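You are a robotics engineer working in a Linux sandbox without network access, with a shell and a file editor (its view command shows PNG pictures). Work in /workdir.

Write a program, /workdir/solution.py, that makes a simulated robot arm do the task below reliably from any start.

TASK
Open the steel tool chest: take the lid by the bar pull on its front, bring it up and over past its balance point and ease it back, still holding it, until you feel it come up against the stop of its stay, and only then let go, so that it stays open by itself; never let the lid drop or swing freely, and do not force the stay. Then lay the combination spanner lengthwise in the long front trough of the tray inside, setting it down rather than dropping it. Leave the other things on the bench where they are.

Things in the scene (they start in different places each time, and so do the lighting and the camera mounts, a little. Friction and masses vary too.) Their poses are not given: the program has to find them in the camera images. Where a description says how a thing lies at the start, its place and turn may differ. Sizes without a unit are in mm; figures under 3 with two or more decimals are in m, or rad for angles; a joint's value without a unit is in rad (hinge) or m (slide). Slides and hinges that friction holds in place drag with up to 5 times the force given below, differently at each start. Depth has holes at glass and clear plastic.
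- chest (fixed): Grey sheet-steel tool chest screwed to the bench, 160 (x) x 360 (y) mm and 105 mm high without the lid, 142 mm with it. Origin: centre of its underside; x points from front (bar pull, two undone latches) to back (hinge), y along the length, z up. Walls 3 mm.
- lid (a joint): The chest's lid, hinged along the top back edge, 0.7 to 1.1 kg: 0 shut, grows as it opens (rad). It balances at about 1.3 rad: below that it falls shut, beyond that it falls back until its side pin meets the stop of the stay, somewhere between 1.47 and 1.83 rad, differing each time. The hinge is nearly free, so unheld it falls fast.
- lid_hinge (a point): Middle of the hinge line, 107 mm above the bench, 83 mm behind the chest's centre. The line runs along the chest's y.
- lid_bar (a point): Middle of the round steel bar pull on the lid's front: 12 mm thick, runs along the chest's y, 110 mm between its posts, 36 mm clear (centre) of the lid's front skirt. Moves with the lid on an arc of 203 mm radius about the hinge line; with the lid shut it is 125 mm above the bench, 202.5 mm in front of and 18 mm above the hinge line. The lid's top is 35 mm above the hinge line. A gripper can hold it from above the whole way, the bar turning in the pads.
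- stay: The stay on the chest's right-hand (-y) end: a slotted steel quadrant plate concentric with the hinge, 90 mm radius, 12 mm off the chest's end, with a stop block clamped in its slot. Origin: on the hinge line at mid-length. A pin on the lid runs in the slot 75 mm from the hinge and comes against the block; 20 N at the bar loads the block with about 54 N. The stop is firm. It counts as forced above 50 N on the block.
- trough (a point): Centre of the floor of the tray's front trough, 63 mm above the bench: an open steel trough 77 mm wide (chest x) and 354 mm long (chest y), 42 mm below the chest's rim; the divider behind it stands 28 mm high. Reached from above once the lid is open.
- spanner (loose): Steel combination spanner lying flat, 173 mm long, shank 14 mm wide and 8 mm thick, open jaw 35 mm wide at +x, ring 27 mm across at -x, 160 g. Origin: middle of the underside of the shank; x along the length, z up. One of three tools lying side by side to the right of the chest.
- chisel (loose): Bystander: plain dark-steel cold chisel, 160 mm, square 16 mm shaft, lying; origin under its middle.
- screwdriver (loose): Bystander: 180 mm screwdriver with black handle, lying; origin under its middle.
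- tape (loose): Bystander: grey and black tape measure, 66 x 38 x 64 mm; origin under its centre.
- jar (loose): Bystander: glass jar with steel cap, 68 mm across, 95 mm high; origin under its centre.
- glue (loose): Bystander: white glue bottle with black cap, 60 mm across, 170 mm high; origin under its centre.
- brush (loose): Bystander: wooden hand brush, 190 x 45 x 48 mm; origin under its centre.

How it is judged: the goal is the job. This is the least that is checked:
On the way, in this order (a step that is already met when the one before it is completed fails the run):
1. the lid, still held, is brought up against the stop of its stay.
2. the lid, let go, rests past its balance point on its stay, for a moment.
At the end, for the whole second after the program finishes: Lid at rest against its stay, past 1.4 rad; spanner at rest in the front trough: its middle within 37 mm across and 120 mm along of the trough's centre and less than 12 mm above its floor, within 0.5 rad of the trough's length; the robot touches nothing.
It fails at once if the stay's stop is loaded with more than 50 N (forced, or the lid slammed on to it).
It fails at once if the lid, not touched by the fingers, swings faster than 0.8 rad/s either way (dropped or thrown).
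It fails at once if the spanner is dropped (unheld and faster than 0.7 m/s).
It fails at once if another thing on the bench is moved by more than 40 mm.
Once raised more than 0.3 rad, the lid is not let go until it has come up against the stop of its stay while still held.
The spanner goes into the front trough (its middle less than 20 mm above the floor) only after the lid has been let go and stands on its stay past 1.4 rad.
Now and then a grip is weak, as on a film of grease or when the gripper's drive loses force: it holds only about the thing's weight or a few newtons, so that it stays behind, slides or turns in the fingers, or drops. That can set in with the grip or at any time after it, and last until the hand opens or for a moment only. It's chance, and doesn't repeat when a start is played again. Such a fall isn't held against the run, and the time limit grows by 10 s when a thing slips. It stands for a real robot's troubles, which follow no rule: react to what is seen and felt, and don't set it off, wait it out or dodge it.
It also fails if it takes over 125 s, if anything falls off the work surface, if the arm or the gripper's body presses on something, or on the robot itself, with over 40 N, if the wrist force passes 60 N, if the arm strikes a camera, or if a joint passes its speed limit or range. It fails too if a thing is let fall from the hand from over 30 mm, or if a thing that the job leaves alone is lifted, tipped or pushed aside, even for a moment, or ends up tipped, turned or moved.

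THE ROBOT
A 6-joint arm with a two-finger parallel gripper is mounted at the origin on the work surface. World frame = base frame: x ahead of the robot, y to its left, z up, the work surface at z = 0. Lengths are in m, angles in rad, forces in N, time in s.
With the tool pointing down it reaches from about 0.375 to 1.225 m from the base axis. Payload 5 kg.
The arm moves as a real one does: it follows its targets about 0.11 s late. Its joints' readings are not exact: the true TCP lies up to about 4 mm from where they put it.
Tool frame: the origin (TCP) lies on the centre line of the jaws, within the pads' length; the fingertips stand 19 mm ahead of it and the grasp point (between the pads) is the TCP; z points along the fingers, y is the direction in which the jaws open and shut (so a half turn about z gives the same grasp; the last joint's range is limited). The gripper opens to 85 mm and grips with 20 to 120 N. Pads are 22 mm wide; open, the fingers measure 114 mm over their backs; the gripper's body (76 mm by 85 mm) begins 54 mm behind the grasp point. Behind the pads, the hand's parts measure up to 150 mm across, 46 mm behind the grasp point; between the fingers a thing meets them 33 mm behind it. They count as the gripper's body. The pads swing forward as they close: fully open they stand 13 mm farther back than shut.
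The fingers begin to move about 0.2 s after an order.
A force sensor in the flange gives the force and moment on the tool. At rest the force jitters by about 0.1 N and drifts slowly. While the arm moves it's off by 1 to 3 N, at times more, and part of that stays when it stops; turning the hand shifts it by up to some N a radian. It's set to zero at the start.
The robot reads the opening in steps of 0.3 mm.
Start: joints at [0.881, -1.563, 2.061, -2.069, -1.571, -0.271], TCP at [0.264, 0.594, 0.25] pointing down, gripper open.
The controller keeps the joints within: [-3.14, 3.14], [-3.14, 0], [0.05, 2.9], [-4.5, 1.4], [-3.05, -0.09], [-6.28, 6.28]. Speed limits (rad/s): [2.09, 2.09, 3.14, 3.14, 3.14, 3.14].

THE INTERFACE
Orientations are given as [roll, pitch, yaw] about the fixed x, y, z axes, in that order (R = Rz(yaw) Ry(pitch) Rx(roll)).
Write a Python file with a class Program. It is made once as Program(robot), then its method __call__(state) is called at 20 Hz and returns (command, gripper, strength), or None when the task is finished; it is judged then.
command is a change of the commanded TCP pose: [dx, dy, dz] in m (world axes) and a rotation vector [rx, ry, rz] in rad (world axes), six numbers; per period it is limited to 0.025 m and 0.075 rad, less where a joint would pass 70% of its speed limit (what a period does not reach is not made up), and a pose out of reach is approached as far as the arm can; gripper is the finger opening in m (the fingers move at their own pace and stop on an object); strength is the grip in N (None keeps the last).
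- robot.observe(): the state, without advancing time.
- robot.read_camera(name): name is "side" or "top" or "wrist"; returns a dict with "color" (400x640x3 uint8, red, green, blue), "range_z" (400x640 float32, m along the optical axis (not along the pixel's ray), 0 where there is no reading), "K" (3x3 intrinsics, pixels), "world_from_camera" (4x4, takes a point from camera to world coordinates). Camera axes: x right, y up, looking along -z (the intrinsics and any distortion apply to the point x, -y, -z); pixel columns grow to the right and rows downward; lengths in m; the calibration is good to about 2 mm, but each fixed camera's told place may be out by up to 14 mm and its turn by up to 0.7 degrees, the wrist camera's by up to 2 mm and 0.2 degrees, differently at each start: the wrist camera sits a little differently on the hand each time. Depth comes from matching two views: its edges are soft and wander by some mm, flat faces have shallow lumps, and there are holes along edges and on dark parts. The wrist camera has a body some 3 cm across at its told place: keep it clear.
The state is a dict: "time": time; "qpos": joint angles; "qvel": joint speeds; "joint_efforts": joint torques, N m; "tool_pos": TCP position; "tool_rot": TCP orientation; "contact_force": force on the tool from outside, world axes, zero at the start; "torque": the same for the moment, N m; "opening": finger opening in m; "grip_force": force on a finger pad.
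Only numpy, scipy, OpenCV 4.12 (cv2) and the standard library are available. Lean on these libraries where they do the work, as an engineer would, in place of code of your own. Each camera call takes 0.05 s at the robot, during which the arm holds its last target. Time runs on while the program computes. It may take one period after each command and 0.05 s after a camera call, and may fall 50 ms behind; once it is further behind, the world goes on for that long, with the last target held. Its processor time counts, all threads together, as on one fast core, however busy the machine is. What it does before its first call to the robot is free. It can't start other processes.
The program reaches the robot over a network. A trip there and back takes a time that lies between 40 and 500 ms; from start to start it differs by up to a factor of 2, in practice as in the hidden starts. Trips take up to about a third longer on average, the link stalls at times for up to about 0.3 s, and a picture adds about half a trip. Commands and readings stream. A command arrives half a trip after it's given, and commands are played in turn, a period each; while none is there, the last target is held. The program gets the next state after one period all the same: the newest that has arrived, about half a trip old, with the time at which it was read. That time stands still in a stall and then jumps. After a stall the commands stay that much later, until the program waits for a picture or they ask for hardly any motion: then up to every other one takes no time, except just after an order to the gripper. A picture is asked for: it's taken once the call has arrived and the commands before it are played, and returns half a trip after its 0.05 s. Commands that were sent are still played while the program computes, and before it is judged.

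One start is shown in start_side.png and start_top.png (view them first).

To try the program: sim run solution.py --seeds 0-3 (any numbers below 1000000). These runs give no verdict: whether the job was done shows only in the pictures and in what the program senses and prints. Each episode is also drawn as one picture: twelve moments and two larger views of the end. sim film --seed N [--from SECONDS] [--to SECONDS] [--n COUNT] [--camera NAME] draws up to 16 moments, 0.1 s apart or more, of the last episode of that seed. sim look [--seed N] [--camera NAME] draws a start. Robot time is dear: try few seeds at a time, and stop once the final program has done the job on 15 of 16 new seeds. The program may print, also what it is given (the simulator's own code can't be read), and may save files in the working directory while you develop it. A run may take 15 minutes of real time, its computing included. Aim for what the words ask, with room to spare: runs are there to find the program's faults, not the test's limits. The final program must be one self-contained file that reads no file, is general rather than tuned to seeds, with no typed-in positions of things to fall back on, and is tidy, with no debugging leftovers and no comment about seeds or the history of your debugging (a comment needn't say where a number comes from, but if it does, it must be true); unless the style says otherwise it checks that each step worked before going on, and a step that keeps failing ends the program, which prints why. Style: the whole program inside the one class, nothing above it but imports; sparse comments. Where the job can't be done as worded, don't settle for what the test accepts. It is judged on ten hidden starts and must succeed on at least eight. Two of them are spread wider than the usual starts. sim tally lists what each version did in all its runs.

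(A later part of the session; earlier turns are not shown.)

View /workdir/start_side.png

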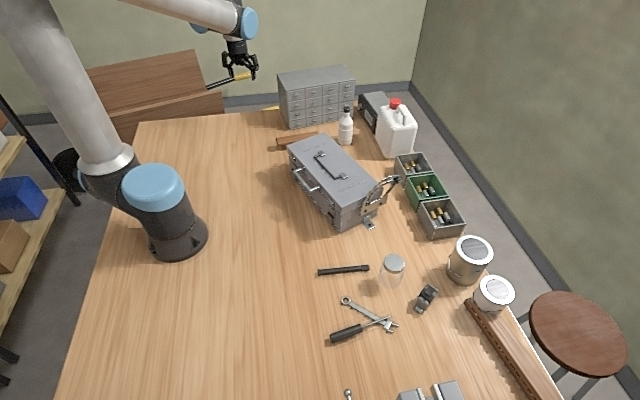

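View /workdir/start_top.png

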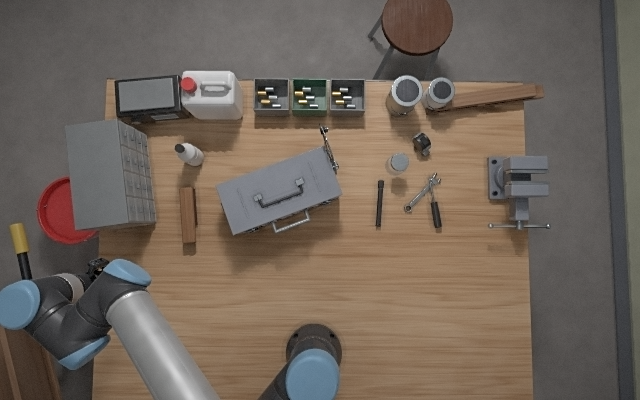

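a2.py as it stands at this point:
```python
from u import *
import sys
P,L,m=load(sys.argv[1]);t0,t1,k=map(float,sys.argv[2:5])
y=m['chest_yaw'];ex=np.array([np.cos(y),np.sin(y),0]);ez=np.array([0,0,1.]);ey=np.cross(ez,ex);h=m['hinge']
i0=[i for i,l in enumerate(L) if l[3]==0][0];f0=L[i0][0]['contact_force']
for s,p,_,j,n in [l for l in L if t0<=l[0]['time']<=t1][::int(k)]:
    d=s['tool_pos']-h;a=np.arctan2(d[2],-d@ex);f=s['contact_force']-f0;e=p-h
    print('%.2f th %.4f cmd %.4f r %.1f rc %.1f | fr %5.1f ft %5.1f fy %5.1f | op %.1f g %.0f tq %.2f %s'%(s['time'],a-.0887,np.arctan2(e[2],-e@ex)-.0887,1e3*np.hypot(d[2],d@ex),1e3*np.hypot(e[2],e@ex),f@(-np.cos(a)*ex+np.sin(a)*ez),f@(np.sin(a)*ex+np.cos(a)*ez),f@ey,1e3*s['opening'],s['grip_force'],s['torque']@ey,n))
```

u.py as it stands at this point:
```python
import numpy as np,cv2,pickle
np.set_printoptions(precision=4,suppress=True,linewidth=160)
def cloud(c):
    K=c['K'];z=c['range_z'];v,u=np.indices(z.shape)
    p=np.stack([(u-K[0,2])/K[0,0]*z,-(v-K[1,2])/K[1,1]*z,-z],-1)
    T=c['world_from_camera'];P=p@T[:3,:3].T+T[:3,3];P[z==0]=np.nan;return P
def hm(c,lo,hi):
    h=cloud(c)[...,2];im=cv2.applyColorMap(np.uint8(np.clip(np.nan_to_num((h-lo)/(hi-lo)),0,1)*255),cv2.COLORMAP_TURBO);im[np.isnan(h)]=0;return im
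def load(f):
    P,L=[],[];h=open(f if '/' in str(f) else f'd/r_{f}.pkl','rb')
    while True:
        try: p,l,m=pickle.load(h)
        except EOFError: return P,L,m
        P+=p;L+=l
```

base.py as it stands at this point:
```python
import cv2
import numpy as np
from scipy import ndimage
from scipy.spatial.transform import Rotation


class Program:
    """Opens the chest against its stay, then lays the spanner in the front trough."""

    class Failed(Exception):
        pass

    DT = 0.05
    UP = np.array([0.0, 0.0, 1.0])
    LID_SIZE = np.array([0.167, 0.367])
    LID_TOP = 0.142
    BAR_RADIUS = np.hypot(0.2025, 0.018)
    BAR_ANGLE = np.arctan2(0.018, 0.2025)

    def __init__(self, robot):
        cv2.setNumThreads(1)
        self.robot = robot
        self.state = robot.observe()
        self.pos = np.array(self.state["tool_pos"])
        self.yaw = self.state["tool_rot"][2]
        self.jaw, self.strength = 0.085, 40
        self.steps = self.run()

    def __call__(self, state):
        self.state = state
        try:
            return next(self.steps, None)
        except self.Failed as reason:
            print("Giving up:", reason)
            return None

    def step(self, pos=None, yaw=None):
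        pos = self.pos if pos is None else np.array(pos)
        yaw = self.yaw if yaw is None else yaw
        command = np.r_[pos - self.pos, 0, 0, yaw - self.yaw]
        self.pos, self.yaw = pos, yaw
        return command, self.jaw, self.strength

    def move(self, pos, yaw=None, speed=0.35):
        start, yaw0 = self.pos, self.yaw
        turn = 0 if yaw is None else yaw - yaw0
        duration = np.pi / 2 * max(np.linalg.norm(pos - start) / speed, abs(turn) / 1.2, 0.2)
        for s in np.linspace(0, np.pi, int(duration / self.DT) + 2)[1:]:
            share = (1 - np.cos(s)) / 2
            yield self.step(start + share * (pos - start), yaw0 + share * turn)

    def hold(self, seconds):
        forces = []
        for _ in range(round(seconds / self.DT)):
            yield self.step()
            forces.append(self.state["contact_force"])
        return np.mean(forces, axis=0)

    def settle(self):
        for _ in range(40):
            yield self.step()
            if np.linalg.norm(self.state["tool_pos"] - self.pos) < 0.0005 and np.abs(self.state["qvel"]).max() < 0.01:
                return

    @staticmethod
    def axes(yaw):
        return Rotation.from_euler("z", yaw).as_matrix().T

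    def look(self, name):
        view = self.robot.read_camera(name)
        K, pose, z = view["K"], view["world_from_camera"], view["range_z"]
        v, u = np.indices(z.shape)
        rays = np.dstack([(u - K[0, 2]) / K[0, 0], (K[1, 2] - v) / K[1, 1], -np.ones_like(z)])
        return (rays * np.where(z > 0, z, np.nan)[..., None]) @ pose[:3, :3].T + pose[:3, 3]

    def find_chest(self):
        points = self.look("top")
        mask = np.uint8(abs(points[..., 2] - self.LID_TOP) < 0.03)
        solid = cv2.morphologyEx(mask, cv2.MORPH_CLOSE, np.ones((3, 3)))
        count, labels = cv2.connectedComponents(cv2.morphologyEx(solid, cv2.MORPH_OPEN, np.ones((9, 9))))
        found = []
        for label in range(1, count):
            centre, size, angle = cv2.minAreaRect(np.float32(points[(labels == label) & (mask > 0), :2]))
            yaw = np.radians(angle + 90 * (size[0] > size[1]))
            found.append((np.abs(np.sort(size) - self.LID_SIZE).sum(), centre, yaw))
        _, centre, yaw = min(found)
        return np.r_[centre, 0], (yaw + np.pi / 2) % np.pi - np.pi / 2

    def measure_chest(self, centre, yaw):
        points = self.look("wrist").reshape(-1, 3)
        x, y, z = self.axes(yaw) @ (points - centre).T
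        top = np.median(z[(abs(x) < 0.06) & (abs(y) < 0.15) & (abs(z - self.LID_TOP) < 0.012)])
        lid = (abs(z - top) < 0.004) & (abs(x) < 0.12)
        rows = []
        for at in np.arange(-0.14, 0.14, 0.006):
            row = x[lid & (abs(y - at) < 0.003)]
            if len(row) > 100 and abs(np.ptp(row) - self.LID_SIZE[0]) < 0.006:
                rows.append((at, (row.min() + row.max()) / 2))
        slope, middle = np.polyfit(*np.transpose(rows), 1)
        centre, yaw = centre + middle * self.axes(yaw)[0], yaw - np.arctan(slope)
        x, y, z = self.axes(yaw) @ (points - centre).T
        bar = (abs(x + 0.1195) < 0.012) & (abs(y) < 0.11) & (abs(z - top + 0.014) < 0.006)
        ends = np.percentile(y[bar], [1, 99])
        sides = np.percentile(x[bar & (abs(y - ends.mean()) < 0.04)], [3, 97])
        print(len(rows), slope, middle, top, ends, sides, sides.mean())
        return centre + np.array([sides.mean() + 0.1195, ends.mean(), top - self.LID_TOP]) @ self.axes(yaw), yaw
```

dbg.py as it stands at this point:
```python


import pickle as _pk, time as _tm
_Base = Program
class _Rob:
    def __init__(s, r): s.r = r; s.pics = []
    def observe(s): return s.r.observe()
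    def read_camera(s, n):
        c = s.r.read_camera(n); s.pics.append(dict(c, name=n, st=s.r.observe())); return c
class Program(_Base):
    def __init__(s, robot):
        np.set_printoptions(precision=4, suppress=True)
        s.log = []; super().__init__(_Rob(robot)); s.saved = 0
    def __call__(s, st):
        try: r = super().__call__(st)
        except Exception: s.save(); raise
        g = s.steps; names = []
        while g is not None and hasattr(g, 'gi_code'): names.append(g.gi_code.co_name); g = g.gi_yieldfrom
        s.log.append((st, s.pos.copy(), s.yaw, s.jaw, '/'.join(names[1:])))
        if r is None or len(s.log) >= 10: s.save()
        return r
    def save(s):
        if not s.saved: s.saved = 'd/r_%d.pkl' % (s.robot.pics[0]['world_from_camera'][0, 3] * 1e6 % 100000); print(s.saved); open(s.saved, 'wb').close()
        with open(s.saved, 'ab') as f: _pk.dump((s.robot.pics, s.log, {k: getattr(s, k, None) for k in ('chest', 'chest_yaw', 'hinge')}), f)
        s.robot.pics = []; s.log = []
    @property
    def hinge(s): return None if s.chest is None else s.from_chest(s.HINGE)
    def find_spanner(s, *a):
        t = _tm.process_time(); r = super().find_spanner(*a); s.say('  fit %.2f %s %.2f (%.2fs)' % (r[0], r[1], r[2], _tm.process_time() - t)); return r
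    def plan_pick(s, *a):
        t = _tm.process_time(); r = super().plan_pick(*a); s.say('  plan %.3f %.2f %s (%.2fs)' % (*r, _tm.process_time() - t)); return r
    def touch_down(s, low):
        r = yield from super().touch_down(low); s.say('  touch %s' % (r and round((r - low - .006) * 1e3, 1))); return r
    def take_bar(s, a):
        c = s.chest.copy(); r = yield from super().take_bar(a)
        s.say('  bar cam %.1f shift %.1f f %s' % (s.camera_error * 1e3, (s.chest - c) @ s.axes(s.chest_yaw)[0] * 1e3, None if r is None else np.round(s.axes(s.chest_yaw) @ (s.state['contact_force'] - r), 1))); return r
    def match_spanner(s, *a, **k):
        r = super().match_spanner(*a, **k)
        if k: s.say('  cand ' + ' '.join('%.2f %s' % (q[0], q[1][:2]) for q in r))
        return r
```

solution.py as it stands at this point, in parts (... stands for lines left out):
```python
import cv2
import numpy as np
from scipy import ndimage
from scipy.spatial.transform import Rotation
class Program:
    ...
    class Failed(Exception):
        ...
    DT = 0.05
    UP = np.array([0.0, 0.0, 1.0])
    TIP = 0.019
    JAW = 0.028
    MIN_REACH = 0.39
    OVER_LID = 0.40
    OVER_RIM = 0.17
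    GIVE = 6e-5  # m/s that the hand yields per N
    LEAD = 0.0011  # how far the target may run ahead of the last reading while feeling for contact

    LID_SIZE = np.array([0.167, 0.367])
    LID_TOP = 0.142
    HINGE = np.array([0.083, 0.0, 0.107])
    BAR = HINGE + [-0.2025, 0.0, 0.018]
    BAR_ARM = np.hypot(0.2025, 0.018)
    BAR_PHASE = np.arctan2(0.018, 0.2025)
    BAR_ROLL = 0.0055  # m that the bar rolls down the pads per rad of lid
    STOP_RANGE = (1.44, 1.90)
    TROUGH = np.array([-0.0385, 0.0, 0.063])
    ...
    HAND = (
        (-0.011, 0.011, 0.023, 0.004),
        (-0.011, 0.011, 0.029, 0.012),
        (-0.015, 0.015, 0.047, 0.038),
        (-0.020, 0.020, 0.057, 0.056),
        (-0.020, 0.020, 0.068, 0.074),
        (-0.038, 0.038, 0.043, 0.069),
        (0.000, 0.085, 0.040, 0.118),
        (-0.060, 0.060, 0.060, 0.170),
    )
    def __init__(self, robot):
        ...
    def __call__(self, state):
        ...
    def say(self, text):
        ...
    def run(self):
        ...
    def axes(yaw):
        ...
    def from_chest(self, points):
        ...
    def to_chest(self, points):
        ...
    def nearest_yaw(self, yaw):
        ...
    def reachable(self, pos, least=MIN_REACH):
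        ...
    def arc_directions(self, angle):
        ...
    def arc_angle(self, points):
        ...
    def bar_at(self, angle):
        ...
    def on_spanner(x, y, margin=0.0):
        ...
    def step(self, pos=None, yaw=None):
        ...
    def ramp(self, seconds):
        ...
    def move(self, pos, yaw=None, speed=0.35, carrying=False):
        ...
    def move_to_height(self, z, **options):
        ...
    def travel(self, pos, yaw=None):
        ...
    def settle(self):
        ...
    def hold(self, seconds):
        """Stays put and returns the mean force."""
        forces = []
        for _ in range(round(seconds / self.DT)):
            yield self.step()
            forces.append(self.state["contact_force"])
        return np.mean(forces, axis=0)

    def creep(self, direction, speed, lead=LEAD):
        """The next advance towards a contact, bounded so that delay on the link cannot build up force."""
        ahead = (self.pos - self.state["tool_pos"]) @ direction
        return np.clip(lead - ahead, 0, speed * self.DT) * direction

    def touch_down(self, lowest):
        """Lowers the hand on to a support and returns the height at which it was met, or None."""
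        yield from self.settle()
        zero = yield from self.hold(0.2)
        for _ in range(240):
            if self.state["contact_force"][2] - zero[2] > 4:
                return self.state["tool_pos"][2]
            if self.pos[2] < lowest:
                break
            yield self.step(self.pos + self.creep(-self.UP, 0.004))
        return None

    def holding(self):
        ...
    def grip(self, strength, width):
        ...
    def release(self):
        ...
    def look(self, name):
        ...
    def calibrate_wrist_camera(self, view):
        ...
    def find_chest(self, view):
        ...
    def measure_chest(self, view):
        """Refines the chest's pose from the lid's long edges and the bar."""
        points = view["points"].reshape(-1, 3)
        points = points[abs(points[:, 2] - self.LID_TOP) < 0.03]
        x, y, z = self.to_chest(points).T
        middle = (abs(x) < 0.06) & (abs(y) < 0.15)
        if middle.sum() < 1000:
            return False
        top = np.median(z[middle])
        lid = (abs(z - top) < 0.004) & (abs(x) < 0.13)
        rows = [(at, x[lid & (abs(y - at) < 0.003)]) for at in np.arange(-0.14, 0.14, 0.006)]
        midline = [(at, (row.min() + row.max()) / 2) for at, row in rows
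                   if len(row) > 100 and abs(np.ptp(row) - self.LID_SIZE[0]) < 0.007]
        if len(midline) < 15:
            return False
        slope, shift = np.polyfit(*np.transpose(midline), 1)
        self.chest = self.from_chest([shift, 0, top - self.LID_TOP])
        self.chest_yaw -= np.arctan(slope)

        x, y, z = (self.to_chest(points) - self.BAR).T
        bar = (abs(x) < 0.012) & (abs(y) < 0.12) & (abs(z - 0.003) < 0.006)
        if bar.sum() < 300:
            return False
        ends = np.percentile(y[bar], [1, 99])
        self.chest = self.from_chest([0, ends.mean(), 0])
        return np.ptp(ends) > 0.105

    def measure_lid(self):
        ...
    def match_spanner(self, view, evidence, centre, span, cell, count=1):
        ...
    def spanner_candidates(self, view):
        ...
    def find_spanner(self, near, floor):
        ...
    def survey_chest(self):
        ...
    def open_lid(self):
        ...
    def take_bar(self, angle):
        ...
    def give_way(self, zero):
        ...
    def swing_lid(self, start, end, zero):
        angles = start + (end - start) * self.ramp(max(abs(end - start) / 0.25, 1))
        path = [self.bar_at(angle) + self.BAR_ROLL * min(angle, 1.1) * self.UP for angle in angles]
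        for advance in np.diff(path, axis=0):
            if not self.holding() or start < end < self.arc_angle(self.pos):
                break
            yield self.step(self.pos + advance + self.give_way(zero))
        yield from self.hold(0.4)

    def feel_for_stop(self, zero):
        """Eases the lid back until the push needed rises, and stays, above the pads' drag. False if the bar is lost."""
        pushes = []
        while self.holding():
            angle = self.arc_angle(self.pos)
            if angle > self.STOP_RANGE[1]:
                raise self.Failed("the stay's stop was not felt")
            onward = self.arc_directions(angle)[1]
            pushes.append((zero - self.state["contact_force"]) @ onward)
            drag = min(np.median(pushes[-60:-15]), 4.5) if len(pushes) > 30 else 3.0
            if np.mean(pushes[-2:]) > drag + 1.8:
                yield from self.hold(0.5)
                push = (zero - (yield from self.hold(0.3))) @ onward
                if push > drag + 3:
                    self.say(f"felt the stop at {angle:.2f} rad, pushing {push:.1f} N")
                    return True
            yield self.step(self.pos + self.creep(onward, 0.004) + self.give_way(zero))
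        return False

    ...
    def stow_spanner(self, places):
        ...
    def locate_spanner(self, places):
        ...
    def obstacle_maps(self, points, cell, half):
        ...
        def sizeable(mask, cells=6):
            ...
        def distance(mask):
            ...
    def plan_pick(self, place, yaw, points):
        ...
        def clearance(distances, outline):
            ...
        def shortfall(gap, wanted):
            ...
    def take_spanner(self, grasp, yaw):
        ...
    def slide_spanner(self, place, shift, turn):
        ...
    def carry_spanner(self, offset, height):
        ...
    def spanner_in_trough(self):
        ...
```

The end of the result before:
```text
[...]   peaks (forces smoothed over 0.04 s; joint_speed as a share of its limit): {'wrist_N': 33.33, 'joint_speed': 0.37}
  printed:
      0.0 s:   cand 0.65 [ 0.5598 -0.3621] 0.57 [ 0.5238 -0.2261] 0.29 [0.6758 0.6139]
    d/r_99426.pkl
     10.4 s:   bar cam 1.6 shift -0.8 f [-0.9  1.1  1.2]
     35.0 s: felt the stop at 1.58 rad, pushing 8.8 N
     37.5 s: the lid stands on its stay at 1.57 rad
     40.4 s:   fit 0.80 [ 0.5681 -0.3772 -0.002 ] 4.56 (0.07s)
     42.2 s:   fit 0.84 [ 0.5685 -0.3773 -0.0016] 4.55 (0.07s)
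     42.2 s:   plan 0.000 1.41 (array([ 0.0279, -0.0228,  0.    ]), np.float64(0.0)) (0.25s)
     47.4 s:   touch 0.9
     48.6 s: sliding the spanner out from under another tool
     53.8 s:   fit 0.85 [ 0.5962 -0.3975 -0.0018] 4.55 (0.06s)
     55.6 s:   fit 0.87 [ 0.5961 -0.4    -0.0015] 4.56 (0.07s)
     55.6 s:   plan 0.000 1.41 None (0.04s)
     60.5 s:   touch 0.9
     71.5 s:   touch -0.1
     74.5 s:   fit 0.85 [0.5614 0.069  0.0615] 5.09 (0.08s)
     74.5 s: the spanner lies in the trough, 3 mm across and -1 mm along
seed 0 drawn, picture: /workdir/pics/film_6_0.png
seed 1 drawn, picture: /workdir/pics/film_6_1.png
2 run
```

```bash
cd /workdir; python3 a2.py 26827 7 22 8; python3 a2.py 99426 9 22 10
cat > a4.py <<'E'
from u import *
import sys,itertools
for r in sys.argv[1:]:
  P,L,m=load(r);print(r)
  for k,g in itertools.groupby(L,lambda l:'/'.join(l[4].split('/')[:2])):
    g=list(g);F=np.array([l[0]['contact_force'] for l in g])
    print('  %5.1f %5.1f %-36s peak %.1f dF %s op %.1f'%(g[0][0]['time'],g[-1][0]['time']-g[0][0]['time'],k,np.linalg.norm(F,axis=1).max(),np.round(abs(F-F[0]).max(0),1),g[-1][0]['opening']*1e3))
E
python3 a4.py 26827 99426
```

View /workdir/pics/film_6_1.png

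```text
7.03 th -0.0151 cmd -0.0197 r 203.2 rc 203.0 | fr  -0.5 ft  -0.3 fy  -0.4 | op 28.0 g 0 tq 0.18 open_lid/take_bar/take_bar/settle
7.42 th -0.0197 cmd -0.0197 r 203.0 rc 203.0 | fr   0.0 ft   0.0 fy   0.0 | op 28.0 g 0 tq 0.18 open_lid/take_bar/take_bar/grip
7.81 th -0.0197 cmd -0.0197 r 203.0 rc 203.0 | fr  -0.3 ft   0.1 fy  -0.3 | op 28.0 g 0 tq 0.18 open_lid/take_bar/take_bar/grip
8.22 th -0.0193 cmd -0.0197 r 202.9 rc 203.0 | fr  -2.0 ft  -0.1 fy  -0.1 | op 11.2 g 26 tq -0.25 open_lid/take_bar/take_bar/grip/hold
8.60 th -0.0193 cmd -0.0197 r 202.9 rc 203.0 | fr  -1.9 ft  -0.1 fy   0.2 | op 11.2 g 26 tq -0.24 open_lid/take_bar/take_bar/hold
9.02 th -0.0192 cmd -0.0142 r 202.9 rc 202.9 | fr  -0.9 ft   1.3 fy   0.3 | op 10.9 g 47 tq 0.04 open_lid/swing_lid
9.43 th -0.0169 cmd 0.0053 r 202.9 rc 202.8 | fr  -5.3 ft  -4.9 fy   0.2 | op 10.9 g 46 tq -1.04 open_lid/swing_lid
9.82 th -0.0023 cmd 0.0386 r 202.9 rc 202.6 | fr  -5.6 ft  -6.2 fy  -0.4 | op 10.9 g 46 tq -0.86 open_lid/swing_lid
10.22 th 0.0252 cmd 0.0852 r 202.8 rc 202.3 | fr  -4.7 ft  -7.2 fy  -0.1 | op 10.9 g 46 tq -0.58 open_lid/swing_lid
10.62 th 0.0677 cmd 0.1440 r 202.7 rc 202.1 | fr  -5.6 ft  -8.2 fy  -0.5 | op 10.9 g 46 tq -0.33 open_lid/swing_lid
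11.01 th 0.1196 cmd 0.2141 r 202.5 rc 201.9 | fr  -4.5 ft  -8.3 fy  -0.3 | op 10.9 g 46 tq 0.10 open_lid/swing_lid
11.43 th 0.1878 cmd 0.2940 r 202.4 rc 201.8 | fr  -2.9 ft  -8.2 fy  -0.7 | op 10.9 g 45 tq 0.74 open_lid/swing_lid
11.82 th 0.2638 cmd 0.3821 r 202.3 rc 201.8 | fr   0.8 ft  -7.2 fy   0.0 | op 10.9 g 45 tq 1.50 open_lid/swing_lid
12.22 th 0.3485 cmd 0.4766 r 202.3 rc 202.0 | fr   4.6 ft  -6.8 fy   0.9 | op 10.6 g 45 tq 2.50 open_lid/swing_lid
12.62 th 0.4406 cmd 0.5754 r 202.4 rc 202.4 | fr   8.6 ft  -7.0 fy   1.4 | op 10.6 g 44 tq 3.53 open_lid/swing_lid
13.03 th 0.5388 cmd 0.6766 r 202.6 rc 203.0 | fr  11.2 ft  -7.1 fy   0.9 | op 10.6 g 44 tq 4.24 open_lid/swing_lid
13.42 th 0.6384 cmd 0.7782 r 203.0 rc 203.7 | fr   8.5 ft  -4.8 fy   3.7 | op 10.6 g 44 tq 3.29 open_lid/swing_lid
13.82 th 0.7430 cmd 0.8782 r 203.5 rc 204.3 | fr   4.4 ft  -5.9 fy   3.8 | op 10.6 g 43 tq 2.45 open_lid/swing_lid
14.22 th 0.8421 cmd 0.9748 r 204.0 rc 204.9 | fr   1.2 ft  -5.3 fy   4.1 | op 10.6 g 42 tq 2.05 open_lid/swing_lid
14.62 th 0.9405 cmd 1.0660 r 204.5 rc 205.4 | fr   2.9 ft  -5.9 fy   4.1 | op 10.6 g 41 tq 2.30 open_lid/swing_lid
15.03 th 1.0362 cmd 1.1498 r 205.1 rc 205.7 | fr   2.8 ft  -5.9 fy   4.4 | op 10.6 g 41 tq 2.18 open_lid/swing_lid
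15.41 th 1.1199 cmd 1.2251 r 205.6 rc 205.9 | fr   6.2 ft  -4.2 fy   4.4 | op 10.6 g 41 tq 2.34 open_lid/swing_lid
15.82 th 1.2029 cmd 1.2907 r 206.1 rc 206.0 | fr   6.6 ft  -3.5 fy   5.1 | op 10.6 g 40 tq 2.09 open_lid/swing_lid
16.22 th 1.2695 cmd 1.3455 r 206.0 rc 206.2 | fr   2.8 ft  -3.0 fy   3.9 | op 10.6 g 40 tq 1.58 open_lid/swing_lid
16.62 th 1.3267 cmd 1.3884 r 205.8 rc 206.2 | fr  -1.5 ft  -2.9 fy   3.3 | op 10.6 g 40 tq 1.33 open_lid/swing_lid
17.02 th 1.3744 cmd 1.4187 r 206.0 rc 206.2 | fr   1.6 ft  -2.9 fy   2.9 | op 10.6 g 40 tq 1.40 open_lid/swing_lid
17.41 th 1.4083 cmd 1.4357 r 206.2 rc 206.2 | fr   1.3 ft  -1.7 fy   2.5 | op 10.6 g 40 tq 1.22 open_lid/swing_lid
17.82 th 1.4308 cmd 1.4395 r 206.3 rc 206.3 | fr   3.4 ft  -2.8 fy   2.2 | op 10.6 g 40 tq 1.36 open_lid/swing_lid/hold
18.22 th 1.4390 cmd 1.4415 r 206.4 rc 206.3 | fr   3.3 ft  -2.1 fy   1.7 | op 10.6 g 40 tq 1.31 open_lid/feel_for_stop
18.62 th 1.4398 cmd 1.4451 r 206.4 rc 206.4 | fr   2.4 ft  -2.5 fy   1.8 | op 10.6 g 40 tq 1.32 open_lid/feel_for_stop
19.02 th 1.4441 cmd 1.4494 r 206.4 rc 206.4 | fr   2.6 ft  -2.2 fy   0.9 | op 10.6 g 40 tq 1.29 open_lid/feel_for_stop
19.42 th 1.4487 cmd 1.4540 r 206.5 rc 206.5 | fr   2.6 ft  -2.2 fy   0.7 | op 10.6 g 40 tq 1.27 open_lid/feel_for_stop
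19.80 th 1.4523 cmd 1.4576 r 206.5 rc 206.5 | fr   2.2 ft  -2.0 fy   1.3 | op 10.6 g 40 tq 1.23 open_lid/feel_for_stop
20.23 th 1.4559 cmd 1.4612 r 206.5 rc 206.6 | fr   2.4 ft  -2.4 fy   0.7 | op 10.6 g 40 tq 1.25 open_lid/feel_for_stop
20.62 th 1.4593 cmd 1.4646 r 206.5 rc 206.6 | fr   1.5 ft  -2.0 fy   0.5 | op 10.6 g 40 tq 1.25 open_lid/feel_for_stop
21.02 th 1.4631 cmd 1.4684 r 206.6 rc 206.6 | fr   1.9 ft  -2.4 fy   0.5 | op 10.6 g 40 tq 1.23 open_lid/feel_for_stop
21.43 th 1.4671 cmd 1.4724 r 206.6 rc 206.7 | fr   1.7 ft  -1.8 fy   0.6 | op 10.6 g 40 tq 1.21 open_lid/feel_for_stop
21.82 th 1.4708 cmd 1.4761 r 206.6 rc 206.7 | fr   1.6 ft  -1.6 fy   0.6 | op 10.6 g 40 tq 1.19 open_lid/feel_for_stop
9.01 th -0.0202 cmd -0.0198 r 203.0 rc 203.3 | fr   8.3 ft   6.2 fy   1.0 | op 11.4 g 19 tq 2.26 open_lid/take_bar/take_bar/hold
9.51 th -0.0197 cmd -0.0197 r 203.2 rc 203.0 | fr  -5.2 ft  -4.2 fy  -0.8 | op 11.4 g 19 tq -1.08 open_lid/take_bar/take_bar/hold
10.01 th -0.0199 cmd -0.0197 r 203.1 rc 203.0 | fr   0.9 ft   0.8 fy   0.8 | op 11.4 g 20 tq 0.44 open_lid/take_bar/take_bar/hold
10.51 th -0.0199 cmd -0.0187 r 203.1 rc 203.0 | fr   0.6 ft   1.0 fy   0.8 | op 11.4 g 20 tq 0.44 open_lid/swing_lid
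11.01 th -0.0186 cmd -0.0009 r 203.1 rc 203.0 | fr  -2.9 ft  -5.5 fy  -1.6 | op 10.9 g 46 tq -0.47 open_lid/swing_lid
11.50 th -0.0001 cmd 0.0386 r 203.1 rc 202.7 | fr  -3.5 ft  -6.5 fy  -1.9 | op 10.9 g 46 tq -0.39 open_lid/swing_lid
12.01 th 0.0408 cmd 0.0987 r 202.9 rc 202.5 | fr  -3.9 ft  -7.7 fy  -3.2 | op 10.9 g 46 tq -0.05 open_lid/swing_lid
12.51 th 0.1014 cmd 0.1775 r 202.8 rc 202.3 | fr  -2.4 ft  -6.9 fy  -1.3 | op 10.9 g 46 tq 0.35 open_lid/swing_lid
13.01 th 0.1806 cmd 0.2728 r 202.6 rc 202.1 | fr  -0.1 ft  -7.3 fy  -2.0 | op 10.9 g 45 tq 1.01 open_lid/swing_lid
13.51 th 0.2759 cmd 0.3815 r 202.5 rc 202.2 | fr   2.0 ft  -6.9 fy   0.1 | op 10.9 g 45 tq 1.77 open_lid/swing_lid
13.99 th 0.3809 cmd 0.5001 r 202.5 rc 202.5 | fr   5.0 ft  -5.9 fy   1.1 | op 10.9 g 44 tq 2.76 open_lid/swing_lid
14.51 th 0.5037 cmd 0.6248 r 202.8 rc 203.0 | fr   7.9 ft  -6.1 fy   4.3 | op 10.9 g 44 tq 3.40 open_lid/swing_lid
15.01 th 0.6294 cmd 0.7517 r 203.2 rc 203.7 | fr   6.6 ft  -6.1 fy   3.4 | op 10.9 g 43 tq 2.93 open_lid/swing_lid
15.51 th 0.7570 cmd 0.8770 r 203.7 rc 204.5 | fr   3.4 ft  -4.8 fy   5.2 | op 10.9 g 42 tq 2.27 open_lid/swing_lid
16.01 th 0.8826 cmd 0.9968 r 204.4 rc 205.2 | fr   3.4 ft  -4.2 fy   4.5 | op 10.9 g 42 tq 1.93 open_lid/swing_lid
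16.49 th 0.9986 cmd 1.1076 r 205.0 rc 205.9 | fr   1.7 ft  -4.9 fy   5.7 | op 10.9 g 41 tq 1.81 open_lid/swing_lid
17.01 th 1.1131 cmd 1.2056 r 205.7 rc 206.0 | fr   4.1 ft  -3.6 fy   5.7 | op 10.9 g 40 tq 1.87 open_lid/swing_lid
17.51 th 1.2119 cmd 1.2891 r 206.2 rc 206.2 | fr  10.3 ft  -4.6 fy   7.0 | op 10.9 g 41 tq 2.54 open_lid/swing_lid
18.01 th 1.2928 cmd 1.3557 r 206.0 rc 206.3 | fr  -0.8 ft  -3.1 fy   2.9 | op 10.9 g 40 tq 1.28 open_lid/swing_lid
18.51 th 1.3585 cmd 1.4035 r 206.1 rc 206.2 | fr  -0.3 ft  -2.9 fy   2.8 | op 10.9 g 40 tq 1.19 open_lid/swing_lid
19.00 th 1.4050 cmd 1.4311 r 206.3 rc 206.3 | fr   2.8 ft  -2.4 fy   3.3 | op 10.9 g 40 tq 1.27 open_lid/swing_lid
19.51 th 1.4318 cmd 1.4379 r 206.4 rc 206.4 | fr   3.3 ft  -2.0 fy   2.6 | op 10.9 g 40 tq 1.24 open_lid/swing_lid/hold
20.01 th 1.4374 cmd 1.4418 r 206.5 rc 206.4 | fr   2.5 ft  -2.3 fy   2.2 | op 10.9 g 40 tq 1.22 open_lid/feel_for_stop
20.51 th 1.4417 cmd 1.4470 r 206.5 rc 206.5 | fr   2.2 ft  -1.9 fy   1.6 | op 10.9 g 40 tq 1.18 open_lid/feel_for_stop
21.01 th 1.4465 cmd 1.4518 r 206.5 rc 206.6 | fr   1.7 ft  -2.4 fy   1.0 | op 10.9 g 39 tq 1.17 open_lid/feel_for_stop
21.50 th 1.4513 cmd 1.4566 r 206.6 rc 206.6 | fr   2.0 ft  -2.6 fy   0.7 | op 10.9 g 39 tq 1.14 open_lid/feel_for_stop
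26827
    0.0   4.0 survey_chest/travel                  peak 5.8 dF [5.8 2.6 2.5] op 28.0
    4.0   4.7 open_lid/take_bar                    peak 7.3 dF [2.8 3.4 2.2] op 11.2
    8.7   9.4 open_lid/swing_lid                   peak 18.7 dF [15.2  5.2  9. ] op 10.6
   18.2  34.5 open_lid/feel_for_stop               peak 13.0 dF [4.5 3.2 3.4] op 10.6
   52.7   0.6 open_lid/release                     peak 13.3 dF [6.6 0.6 4.9] op 22.8
   53.4   0.7 open_lid/move_to_height              peak 6.0 dF [1.3 2.4 1.5] op 28.0
   54.2   1.2 open_lid/measure_lid                 peak 8.3 dF [2.9 1.9 2. ] op 28.0
   55.4   5.5 stow_spanner/locate_spanner          peak 7.8 dF [8.3 2.7 1.7] op 28.0
   61.0   7.1 stow_spanner/take_spanner            peak 36.1 dF [11.8 11.9 33. ] op 12.0
   68.2  10.4 stow_spanner/carry_spanner           peak 15.5 dF [10.7  2.5  9.6] op 12.0
   78.7   0.7 stow_spanner/release                 peak 18.4 dF [ 3.8  1.  15.3] op 12.0
   79.6   1.2 stow_spanner/move_to_height          peak 5.7 dF [1.  1.1 2.2] op 28.0
   80.9   1.0 stow_spanner/spanner_in_trough       peak 6.3 dF [1.6 1.5 2.6] op 28.0
   81.9   0.0                                      peak 4.7 dF [0. 0. 0.] op 28.0
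99426
    0.0   4.2 survey_chest/travel                  peak 6.9 dF [4.8 5.7 2.6] op 28.0
    4.2   6.1 open_lid/take_bar                    peak 32.9 dF [22.2  7.2 26.7] op 11.4
   10.4   9.4 open_lid/swing_lid                   peak 14.5 dF [11.   4.5 10.2] op 10.9
   19.9  15.1 open_lid/feel_for_stop               peak 10.5 dF [5.  3.5 5.3] op 10.9
   35.0   0.6 open_lid/release                     peak 8.3 dF [7.7 2.6 5.5] op 22.8
   35.6   0.7 open_lid/move_to_height              peak 6.6 dF [1.7 1.3 2.2] op 28.0
   36.4   1.0 open_lid/measure_lid                 peak 7.9 dF [2.2 3.4 2.2] op 28.0
   37.5   4.7 stow_spanner/locate_spanner          peak 8.5 dF [3.3 4.5 4. ] op 28.0
   42.2   6.4 stow_spanner/take_spanner            peak 35.0 dF [11.7 11.6 30.3] op 12.0
   48.6   1.6 stow_spanner/slide_spanner           peak 6.8 dF [2.4 1.6 2.6] op 12.0
   50.4   0.6 stow_spanner/release                 peak 7.3 dF [1.6 0.9 4.9] op 22.8
   51.0   1.6 stow_spanner/move_to_height          peak 3.8 dF [1.9 1.8 1.9] op 28.0
   52.6   2.9 stow_spanner/locate_spanner          peak 3.8 dF [1.7 3.1 4. ] op 28.0
   55.6   6.1 stow_spanner/take_spanner            peak 32.0 dF [11.5 10.2 28. ] op 12.0
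   61.8  10.0 stow_spanner/carry_spanner           peak 18.3 dF [ 3.1  4.1 14.6] op 12.0
   71.8   0.6 stow_spanner/release                 peak 19.5 dF [ 5.7  1.3 18.1] op 24.2
   72.5   1.2 stow_spanner/move_to_height          peak 7.0 dF [1.8 1.7 2.8] op 28.0
   73.7   0.8 stow_spanner/spanner_in_trough       peak 7.5 dF [1.5 2.5 2.2] op 28.0
   74.5   0.0                                      peak 5.4 dF [0. 0. 0.] op 28.0
```

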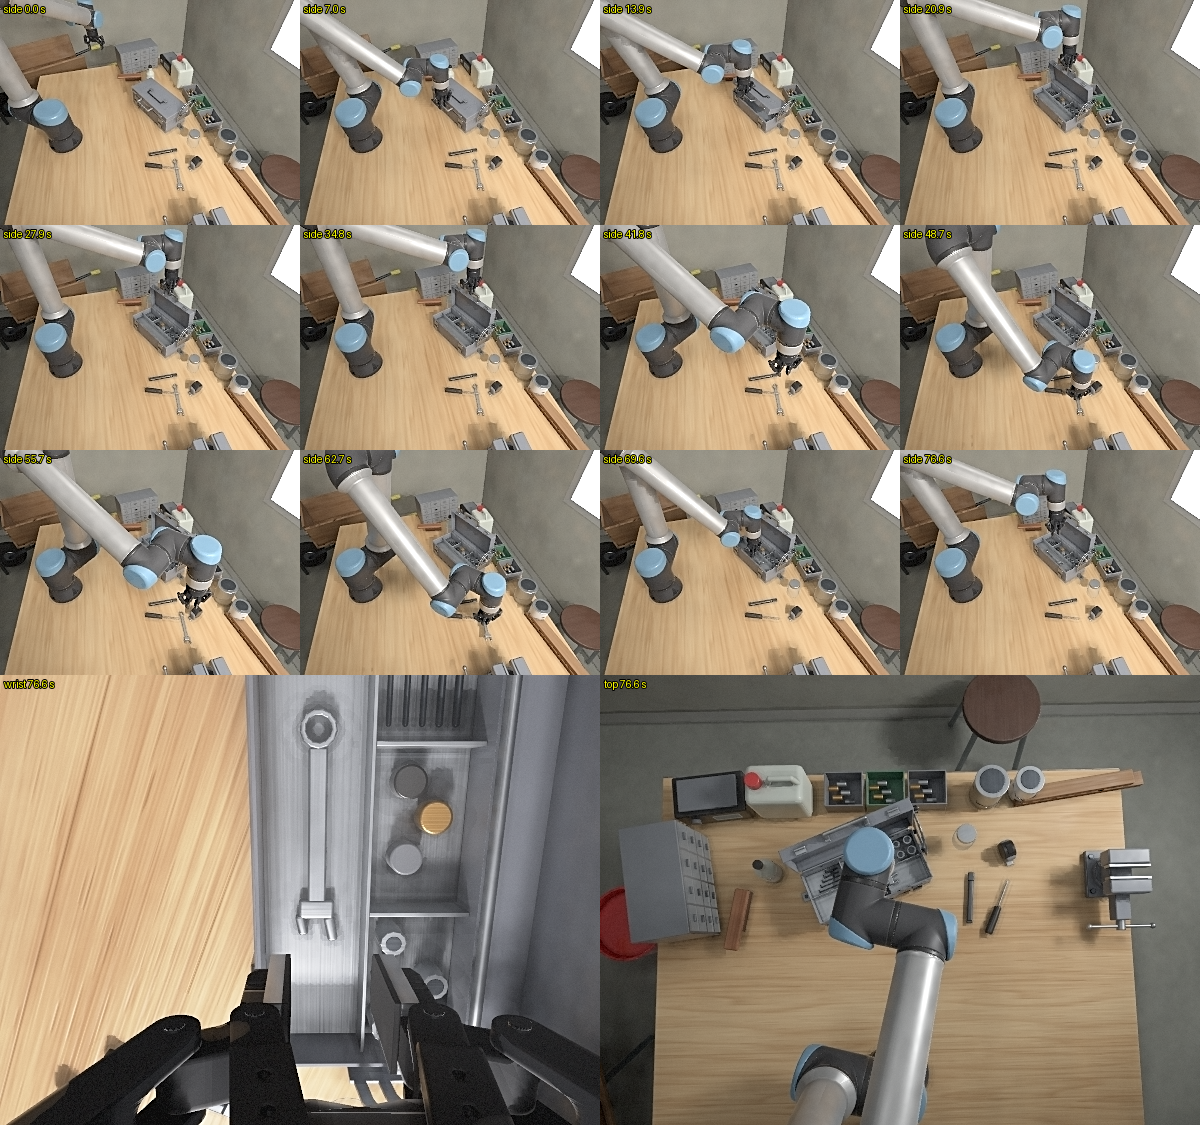

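```bash
cd /workdir; python3 a2.py 99426 7.2 9.2 2
cat > a5.py <<'E'
from u import *
import sys
P,L,m=load(sys.argv[1]);t0,t1,k=map(float,sys.argv[2:5]);S=[l for l in L if t0<=l[0]['time']<=t1][::int(k)];f0=S[0][0]['contact_force']
for s,p,y,j,n in S: print('%.2f'%s['time'],np.round(s['tool_pos']*1e3,1),'zc %.2f'%(p[2]*1e3),np.round(s['contact_force']-f0,1),'op %.1f g %.0f'%(s['opening']*1e3,s['grip_force']),'/'.join(n.split('/')[-2:]))
E
python3 a5.py 99426 45 49 2;python3 a5.py 99426 71 72.8 2
```

```text
7.21 th -0.0187 cmd -0.0194 r 202.2 rc 202.1 | fr  -0.1 ft  -0.4 fy  -0.1 | op 28.0 g 0 tq -0.03 open_lid/take_bar/take_bar/settle
7.31 th -0.0194 cmd -0.0194 r 202.2 rc 202.1 | fr  -0.4 ft   0.2 fy   0.3 | op 28.0 g 0 tq -0.03 open_lid/take_bar/take_bar/hold
7.41 th -0.0194 cmd -0.0194 r 202.1 rc 202.1 | fr  -0.2 ft  -0.1 fy  -0.2 | op 28.0 g 0 tq -0.03 open_lid/take_bar/take_bar/hold
7.51 th -0.0194 cmd -0.0194 r 202.1 rc 202.1 | fr   0.0 ft   0.0 fy   0.0 | op 28.0 g 0 tq -0.04 open_lid/take_bar/take_bar/grip
7.61 th -0.0194 cmd -0.0194 r 202.1 rc 202.1 | fr  -0.3 ft  -0.1 fy   0.2 | op 28.0 g 0 tq -0.03 open_lid/take_bar/take_bar/grip
7.70 th -0.0194 cmd -0.0194 r 202.1 rc 202.1 | fr  -0.4 ft  -0.2 fy  -0.2 | op 28.0 g 0 tq -0.03 open_lid/take_bar/take_bar/grip
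7.81 th -0.0194 cmd -0.0194 r 202.1 rc 202.1 | fr  -0.6 ft  -0.5 fy   0.1 | op 28.0 g 0 tq -0.03 open_lid/take_bar/take_bar/grip
7.91 th -0.0194 cmd -0.0194 r 202.1 rc 202.1 | fr  -0.6 ft  -0.3 fy  -0.1 | op 28.0 g 0 tq -0.03 open_lid/take_bar/take_bar/grip
8.00 th -0.0194 cmd -0.0194 r 202.1 rc 202.1 | fr  -0.3 ft   0.1 fy   0.3 | op 28.0 g 0 tq -0.03 open_lid/take_bar/take_bar/grip
8.11 th -0.0194 cmd -0.0194 r 202.1 rc 202.1 | fr  -0.3 ft  -0.4 fy  -0.1 | op 14.7 g 0 tq -0.04 open_lid/take_bar/take_bar/grip
8.21 th -0.0205 cmd -0.0194 r 202.8 rc 202.1 | fr  21.5 ft  15.2 fy   2.1 | op 11.4 g 20 tq 5.67 open_lid/take_bar/take_bar/grip/hold
8.31 th -0.0204 cmd -0.0194 r 202.8 rc 202.1 | fr  20.7 ft  15.0 fy   1.9 | op 11.4 g 20 tq 5.50 open_lid/take_bar/take_bar/grip/hold
8.40 th -0.0204 cmd -0.0194 r 202.8 rc 202.1 | fr  20.4 ft  14.8 fy   1.7 | op 11.4 g 20 tq 5.48 open_lid/take_bar/take_bar/grip/hold
8.51 th -0.0204 cmd -0.0194 r 202.8 rc 202.1 | fr  20.8 ft  14.9 fy   1.6 | op 11.4 g 20 tq 5.49 open_lid/take_bar/take_bar/hold
8.60 th -0.0204 cmd -0.0198 r 202.8 rc 203.3 | fr  20.7 ft  14.6 fy   2.0 | op 11.4 g 20 tq 5.49 open_lid/take_bar/take_bar
8.71 th -0.0204 cmd -0.0198 r 202.8 rc 203.3 | fr  20.7 ft  14.6 fy   1.5 | op 11.4 g 20 tq 5.49 open_lid/take_bar/take_bar/hold
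8.79 th -0.0204 cmd -0.0198 r 202.8 rc 203.3 | fr  20.5 ft  14.7 fy   2.0 | op 11.4 g 20 tq 5.49 open_lid/take_bar/take_bar/hold
8.91 th -0.0204 cmd -0.0198 r 202.8 rc 203.3 | fr  20.7 ft  14.5 fy   1.7 | op 11.4 g 20 tq 5.48 open_lid/take_bar/take_bar/hold
9.01 th -0.0202 cmd -0.0198 r 203.0 rc 203.3 | fr   8.3 ft   6.2 fy   1.0 | op 11.4 g 19 tq 2.26 open_lid/take_bar/take_bar/hold
9.09 th -0.0198 cmd -0.0198 r 203.1 rc 203.3 | fr  -3.2 ft  -3.1 fy  -0.9 | op 11.4 g 19 tq -0.55 open_lid/take_bar/take_bar/hold
9.20 th -0.0198 cmd -0.0198 r 203.2 rc 203.3 | fr  -5.4 ft  -4.5 fy  -0.8 | op 11.4 g 19 tq -1.06 open_lid/take_bar/take_bar/hold
45.00 [ 568.5 -377.3   55.4] zc 21.43 [0. 0. 0.] op 28.0 g 0 touch_down/settle
45.10 [ 568.4 -377.3   41.6] zc 21.43 [-1.5  0.4  1.4] op 28.0 g 0 touch_down/settle
45.20 [ 568.4 -377.2   31.3] zc 21.43 [-0.6  1.3  1.4] op 28.0 g 0 touch_down/settle
45.30 [ 568.3 -377.2   24.7] zc 21.43 [0.1 0.9 1. ] op 28.0 g 0 touch_down/settle
45.40 [ 568.3 -377.2   22. ] zc 21.43 [-0.4  0.   1.8] op 28.0 g 0 touch_down/settle
45.50 [ 568.4 -377.2   21.5] zc 21.43 [-0.3  0.2  1.9] op 28.0 g 0 touch_down/hold
45.60 [ 568.4 -377.3   21.4] zc 21.43 [-0.4  0.4  1.5] op 28.0 g 0 touch_down/hold
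45.70 [ 568.5 -377.3   21.4] zc 21.23 [-0.4  0.   2.2] op 28.0 g 0 touch_down/touch_down
45.80 [ 568.5 -377.3   21.4] zc 20.83 [-0.4  0.3  1.6] op 28.0 g 0 touch_down/touch_down
45.89 [ 568.5 -377.3   21.4] zc 20.43 [-0.6  0.3  1.6] op 28.0 g 0 touch_down/touch_down
46.00 [ 568.5 -377.3   21.4] zc 20.33 [-0.5  0.7  1.9] op 28.0 g 0 touch_down/touch_down
46.10 [ 568.5 -377.3   21.4] zc 20.27 [0.2 0.6 1.7] op 28.0 g 0 touch_down/touch_down
46.19 [ 568.5 -377.3   21.1] zc 20.00 [-0.8  0.1  1.6] op 28.0 g 0 touch_down/touch_down
46.29 [ 568.5 -377.3   20.7] zc 19.61 [-0.5  0.4  1.9] op 28.0 g 0 touch_down/touch_down
46.40 [ 568.5 -377.3   20.4] zc 19.30 [-0.4  0.5  1.9] op 28.0 g 0 touch_down/touch_down
46.48 [ 568.5 -377.3   20.3] zc 19.23 [-0.5  0.4  2.1] op 28.0 g 0 touch_down/touch_down
46.60 [ 568.5 -377.3   20.2] zc 19.05 [-0.4  0.1  2. ] op 28.0 g 0 touch_down/touch_down
46.69 [ 568.5 -377.3   19.9] zc 18.77 [-0.2  0.5  1.8] op 28.0 g 0 touch_down/touch_down
46.80 [ 568.5 -377.3   19.5] zc 18.39 [-0.2  0.   2. ] op 28.0 g 0 touch_down/touch_down
46.90 [ 568.4 -377.3   19.3] zc 18.19 [-0.2  0.5  1.7] op 28.0 g 0 touch_down/touch_down
46.99 [ 568.5 -377.3   19.2] zc 18.08 [-0.2  0.2  1.9] op 28.0 g 0 touch_down/touch_down
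47.08 [ 568.5 -377.3   19. ] zc 17.89 [-0.4  0.5  2.2] op 28.0 g 0 touch_down/touch_down
47.20 [ 568.5 -377.3   18.6] zc 17.50 [-0.7  0.   2.1] op 28.0 g 0 touch_down/touch_down
47.30 [ 568.5 -377.3   18.3] zc 17.24 [-1.6  0.8  4.7] op 28.0 g 2 touch_down/touch_down
47.38 [ 568.5 -377.3   18.3] zc 17.78 [-3.   2.6  8.8] op 28.0 g 3 move_to_height/move
47.50 [ 568.5 -377.3   18.2] zc 18.99 [-4.8  4.5 14.5] op 28.0 g 6 move_to_height/move
47.60 [ 568.5 -377.4   18.2] zc 19.96 [-8.8  8.6 24.3] op 28.0 g 11 move_to_height/move
47.70 [ 568.6 -377.4   18.1] zc 20.11 [-12.2  11.7  32.3] op 28.0 g 15 take_spanner/grip
47.80 [ 568.6 -377.4   18.2] zc 20.11 [-8.3  7.7 21.8] op 28.0 g 10 take_spanner/grip
47.90 [ 568.5 -377.3   18.5] zc 20.11 [-0.5  0.2  1.8] op 28.0 g 0 take_spanner/grip
48.00 [ 568.5 -377.3   19.4] zc 20.11 [-0.3  0.2  2.3] op 28.0 g 0 take_spanner/grip
48.10 [ 568.5 -377.3   20. ] zc 20.11 [-0.5  0.4  1.9] op 28.0 g 0 take_spanner/grip
48.20 [ 568.5 -377.3   20.1] zc 20.11 [-0.1  0.   1.7] op 28.0 g 0 take_spanner/grip
48.30 [ 568.5 -377.3   20.1] zc 20.11 [-0.3  0.4  1.6] op 16.0 g 0 take_spanner/grip
48.40 [ 568.6 -377.4   20.3] zc 20.11 [-0.1  0.9  5. ] op 12.0 g 51 grip/hold
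48.50 [ 568.6 -377.4   20.3] zc 20.11 [0.  1.1 5. ] op 12.0 g 51 grip/hold
48.60 [ 568.6 -377.4   20.3] zc 20.11 [-0.5  0.6  5.2] op 12.0 g 51 grip/hold
48.70 [ 568.6 -377.4   20.3] zc 20.11 [-0.4  0.8  4.8] op 12.0 g 51 slide_spanner/hold
48.80 [ 568.6 -377.4   20.3] zc 20.11 [-0.4  0.7  5.1] op 12.0 g 51 slide_spanner/hold
48.90 [ 568.6 -377.4   20.3] zc 20.10 [-0.5  1.   5.4] op 12.0 g 51 stow_spanner/slide_spanner
49.00 [ 568.6 -377.4   20.3] zc 20.08 [-0.2  0.7  5. ] op 12.0 g 51 stow_spanner/slide_spanner
71.00 [561.3  70.1  84.3] zc 83.17 [0. 0. 0.] op 12.0 g 51 touch_down/touch_down
71.10 [561.4  70.1  84. ] zc 82.87 [ 0.1 -0.2  0. ] op 12.0 g 51 touch_down/touch_down
71.20 [561.4  70.1  83.7] zc 82.56 [ 0.  -0.1 -0.3] op 12.0 g 51 touch_down/touch_down
71.29 [561.3  70.1  83.4] zc 82.33 [-0.4  0.  -0.2] op 12.0 g 51 touch_down/touch_down
71.40 [561.4  70.   83.2] zc 82.14 [-0.7  0.4  2.5] op 12.0 g 51 touch_down/touch_down
71.50 [561.6  70.   83.2] zc 82.34 [-1.6  0.6  7.6] op 12.0 g 52 move_to_height/move
71.60 [561.8  70.   83.1] zc 82.80 [-2.6  1.1 12.7] op 12.0 g 52 move_to_height/move
71.70 [562.1  69.9  83.1] zc 83.16 [-3.3  0.9 16.5] op 12.0 g 53 move_to_height/move
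71.79 [562.2  69.9  83. ] zc 83.22 [-4.   1.2 19.4] op 12.0 g 53 stow_spanner/release
71.90 [562.3  69.9  83.1] zc 83.22 [-2.5  0.9 16.4] op 12.0 g 53 stow_spanner/release
72.00 [562.2  69.9  83.2] zc 83.22 [1.6 0.1 5.7] op 12.0 g 52 stow_spanner/release
72.07 [561.9  69.9  83.2] zc 83.22 [ 1.2 -0.1  3.7] op 12.0 g 51 stow_spanner/release
72.20 [561.6  70.   83.2] zc 83.22 [0.6 0.2 1.6] op 12.0 g 51 stow_spanner/release
72.28 [561.5  70.   83.2] zc 83.22 [0.3 0.3 1.6] op 12.0 g 51 stow_spanner/release
72.40 [561.5  70.   83.2] zc 83.22 [-0.3  0.   1.3] op 24.2 g 0 stow_spanner/release
72.49 [561.5  70.   83.2] zc 86.31 [-0.   0.5  1.3] op 28.0 g 0 move_to_height/move
72.60 [561.5  70.   83.2] zc 95.39 [0.3 0.2 1.9] op 28.0 g 0 move_to_height/move
72.70 [561.5  70.   83.2] zc 109.88 [0.  0.3 1.2] op 28.0 g 0 move_to_height/move
72.80 [561.4  70.   83.3] zc 128.89 [-0.1  0.1  1.5] op 28.0 g 0 move_to_height/move
```

```bash
cd /workdir; python3 - <<'E'
s=open('solution.py').read()
def rep(a,b):
    global s
    assert s.count(a)==1,a
    s=s.replace(a,b)
rep('''    LEAD = 0.0011  # how far the target may run ahead of the last reading while feeling for contact
''','')
rep('''speed, lead=LEAD):
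        """The next advance towards a contact, bounded so that delay on the link cannot build up force."""''','''speed, lead):
        """The next advance towards a contact: at most lead past the last reading, so delay cannot build up force."""''')
rep("self.creep(-self.UP, 0.004)","self.creep(-self.UP, 0.004, 0.0008)")
rep("self.creep(onward, 0.004)","self.creep(onward, 0.004, 0.0016)")
rep("abs(end - start) / 0.25","abs(end - start) / 0.3")
rep('''        self.chest = self.from_chest([0, ends.mean(), 0])
''','''        sides = np.percentile(x[bar & (abs(y - ends.mean()) < 0.04)], [3, 97])
        self.chest = self.from_chest([sides.mean(), ends.mean(), 0])
''')
open('solution.py','w').write(s)
d=open('dbg.py').read()
d=d.replace("        if r is None or len","        if r is None: s.robot.read_camera('top')\n        if r is None or len")
open('dbg.py','w').write(d)
E
cat solution.py dbg.py > dev.py; sim run dev.py --seeds 2-5 | grep -v drawn
```

```text
seed 2: ran (60.13 s, 0.46 s of it while the program computed)
  peaks (forces smoothed over 0.04 s; joint_speed as a share of its limit): {'wrist_N': 25.35, 'joint_speed': 0.37}
  printed:
      0.0 s:   cand 0.62 [ 0.6076 -0.2856] 0.47 [ 0.6116 -0.6216] 0.26 [ 0.5676 -0.1856]
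    d/r_17869.pkl
      9.7 s:   bar cam 0.1 shift -0.2 f [-1.9 -0.4  3. ]
     32.0 s: felt the stop at 1.69 rad, pushing 11.7 N
     34.4 s: the lid stands on its stay at 1.67 rad
     37.1 s:   fit 0.82 [ 0.5944 -0.2811 -0.0009] 2.29 (0.07s)
     38.9 s:   fit 0.86 [ 0.5944 -0.2811 -0.001 ] 2.29 (0.07s)
     38.9 s:   plan 0.000 2.29 None (0.04s)
     44.1 s:   touch 0.3
     54.9 s:   touch 0.3
     57.9 s:   fit 0.88 [0.4951 0.1313 0.0619] 1.65 (0.09s)
     57.9 s: the spanner lies in the trough, 3 mm across and -0 mm along
seed 3: ran (53.73 s, 0.44 s of it while the program computed)
  peaks (forces smoothed over 0.04 s; joint_speed as a share of its limit): {'wrist_N': 22.24, 'joint_speed': 0.37}
  printed:
      0.0 s:   cand 0.59 [ 0.587  -0.3785] 0.53 [ 0.603  -0.6385] 0.31 [0.539  0.5575]
    d/r_29968.pkl
      9.1 s:   bar cam 0.2 shift 0.0 f [ 1.6  0.7 -0.6]
     22.8 s: felt the stop at 1.51 rad, pushing 12.1 N
     25.2 s: the lid stands on its stay at 1.49 rad
     28.2 s:   fit 0.83 [ 0.5845 -0.356  -0.0008] 0.98 (0.06s)
     30.5 s:   fit 0.84 [ 0.5844 -0.3584 -0.0008] 0.99 (0.06s)
     30.5 s:   plan -0.024 0.99 None (0.04s)
     36.4 s:   touch 0.2
     48.1 s:   touch 0.1
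     51.1 s:   fit 0.85 [0.5705 0.0584 0.0624] 1.81 (0.10s)
     51.1 s: the spanner lies in the trough, 2 mm across and 2 mm along
seed 4: ran (69.19 s, 0.84 s of it while the program computed)
  peaks (forces smoothed over 0.04 s; joint_speed as a share of its limit): {'wrist_N': 27.21, 'joint_speed': 0.35}
  printed:
      0.0 s:   cand 0.58 [ 0.5495 -0.2389] 0.48 [ 0.5895 -0.6149] 0.40 [0.6655 0.5891]
    d/r_2123.pkl
      8.7 s:   bar cam 0.4 shift 0.3 f [-2.3  0.1  3.4]
     30.5 s: felt the stop at 1.69 rad, pushing 11.4 N
     32.8 s: the lid stands on its stay at 1.67 rad
     35.3 s:   fit 0.75 [ 0.5604 -0.234  -0.0023] 4.49 (0.07s)
     36.9 s:   fit 0.75 [ 0.5606 -0.2366 -0.0025] 4.50 (0.07s)
     36.9 s:   plan 0.016 1.36 (array([ 0.0333, -0.0136,  0.    ]), np.float64(0.0)) (0.31s)
     41.6 s:   touch 1.7
     42.8 s: sliding the spanner out from under another tool
     47.7 s:   fit 0.76 [ 0.5935 -0.2483 -0.0022] 4.50 (0.07s)
     49.3 s:   fit 0.79 [ 0.5938 -0.2484 -0.0024] 4.50 (0.07s)
     49.3 s:   plan 0.000 1.36 None (0.04s)
     53.7 s:   touch 1.7
     64.0 s:   touch 0.4
     67.0 s:   fit 0.88 [0.4731 0.17   0.0606] 4.79 (0.08s)
     67.0 s: the spanner lies in the trough, 2 mm across and -0 mm along
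seed 5: ran (43.4 s, 0.47 s of it while the program computed)
  peaks (forces smoothed over 0.04 s; joint_speed as a share of its limit): {'wrist_N': 43.13, 'joint_speed': 0.36}
  printed:
      0.0 s:   cand 0.70 [ 0.4683 -0.1467] 0.37 [0.5243 0.5693] 0.34 [0.6763 0.5893]
    d/r_13533.pkl
      7.6 s:   bar cam -0.3 shift 0.0 f [-0.9 -0.3  2.1]
     19.4 s: felt the stop at 1.50 rad, pushing 11.8 N
     21.6 s: the lid stands on its stay at 1.48 rad
     23.9 s:   fit 0.84 [ 0.4688 -0.139  -0.0024] 5.08 (0.09s)
     25.5 s:   fit 0.83 [ 0.4691 -0.1414 -0.0023] 5.09 (0.07s)
     25.5 s:   plan 0.000 1.95 None (0.04s)
     30.1 s:   touch 1.3
     38.2 s:   touch 3.9
     41.2 s:   fit 0.86 [0.4564 0.2188 0.0608] 4.87 (0.07s)
     41.2 s: the spanner lies in the trough, 2 mm across and -0 mm along
4 run
```

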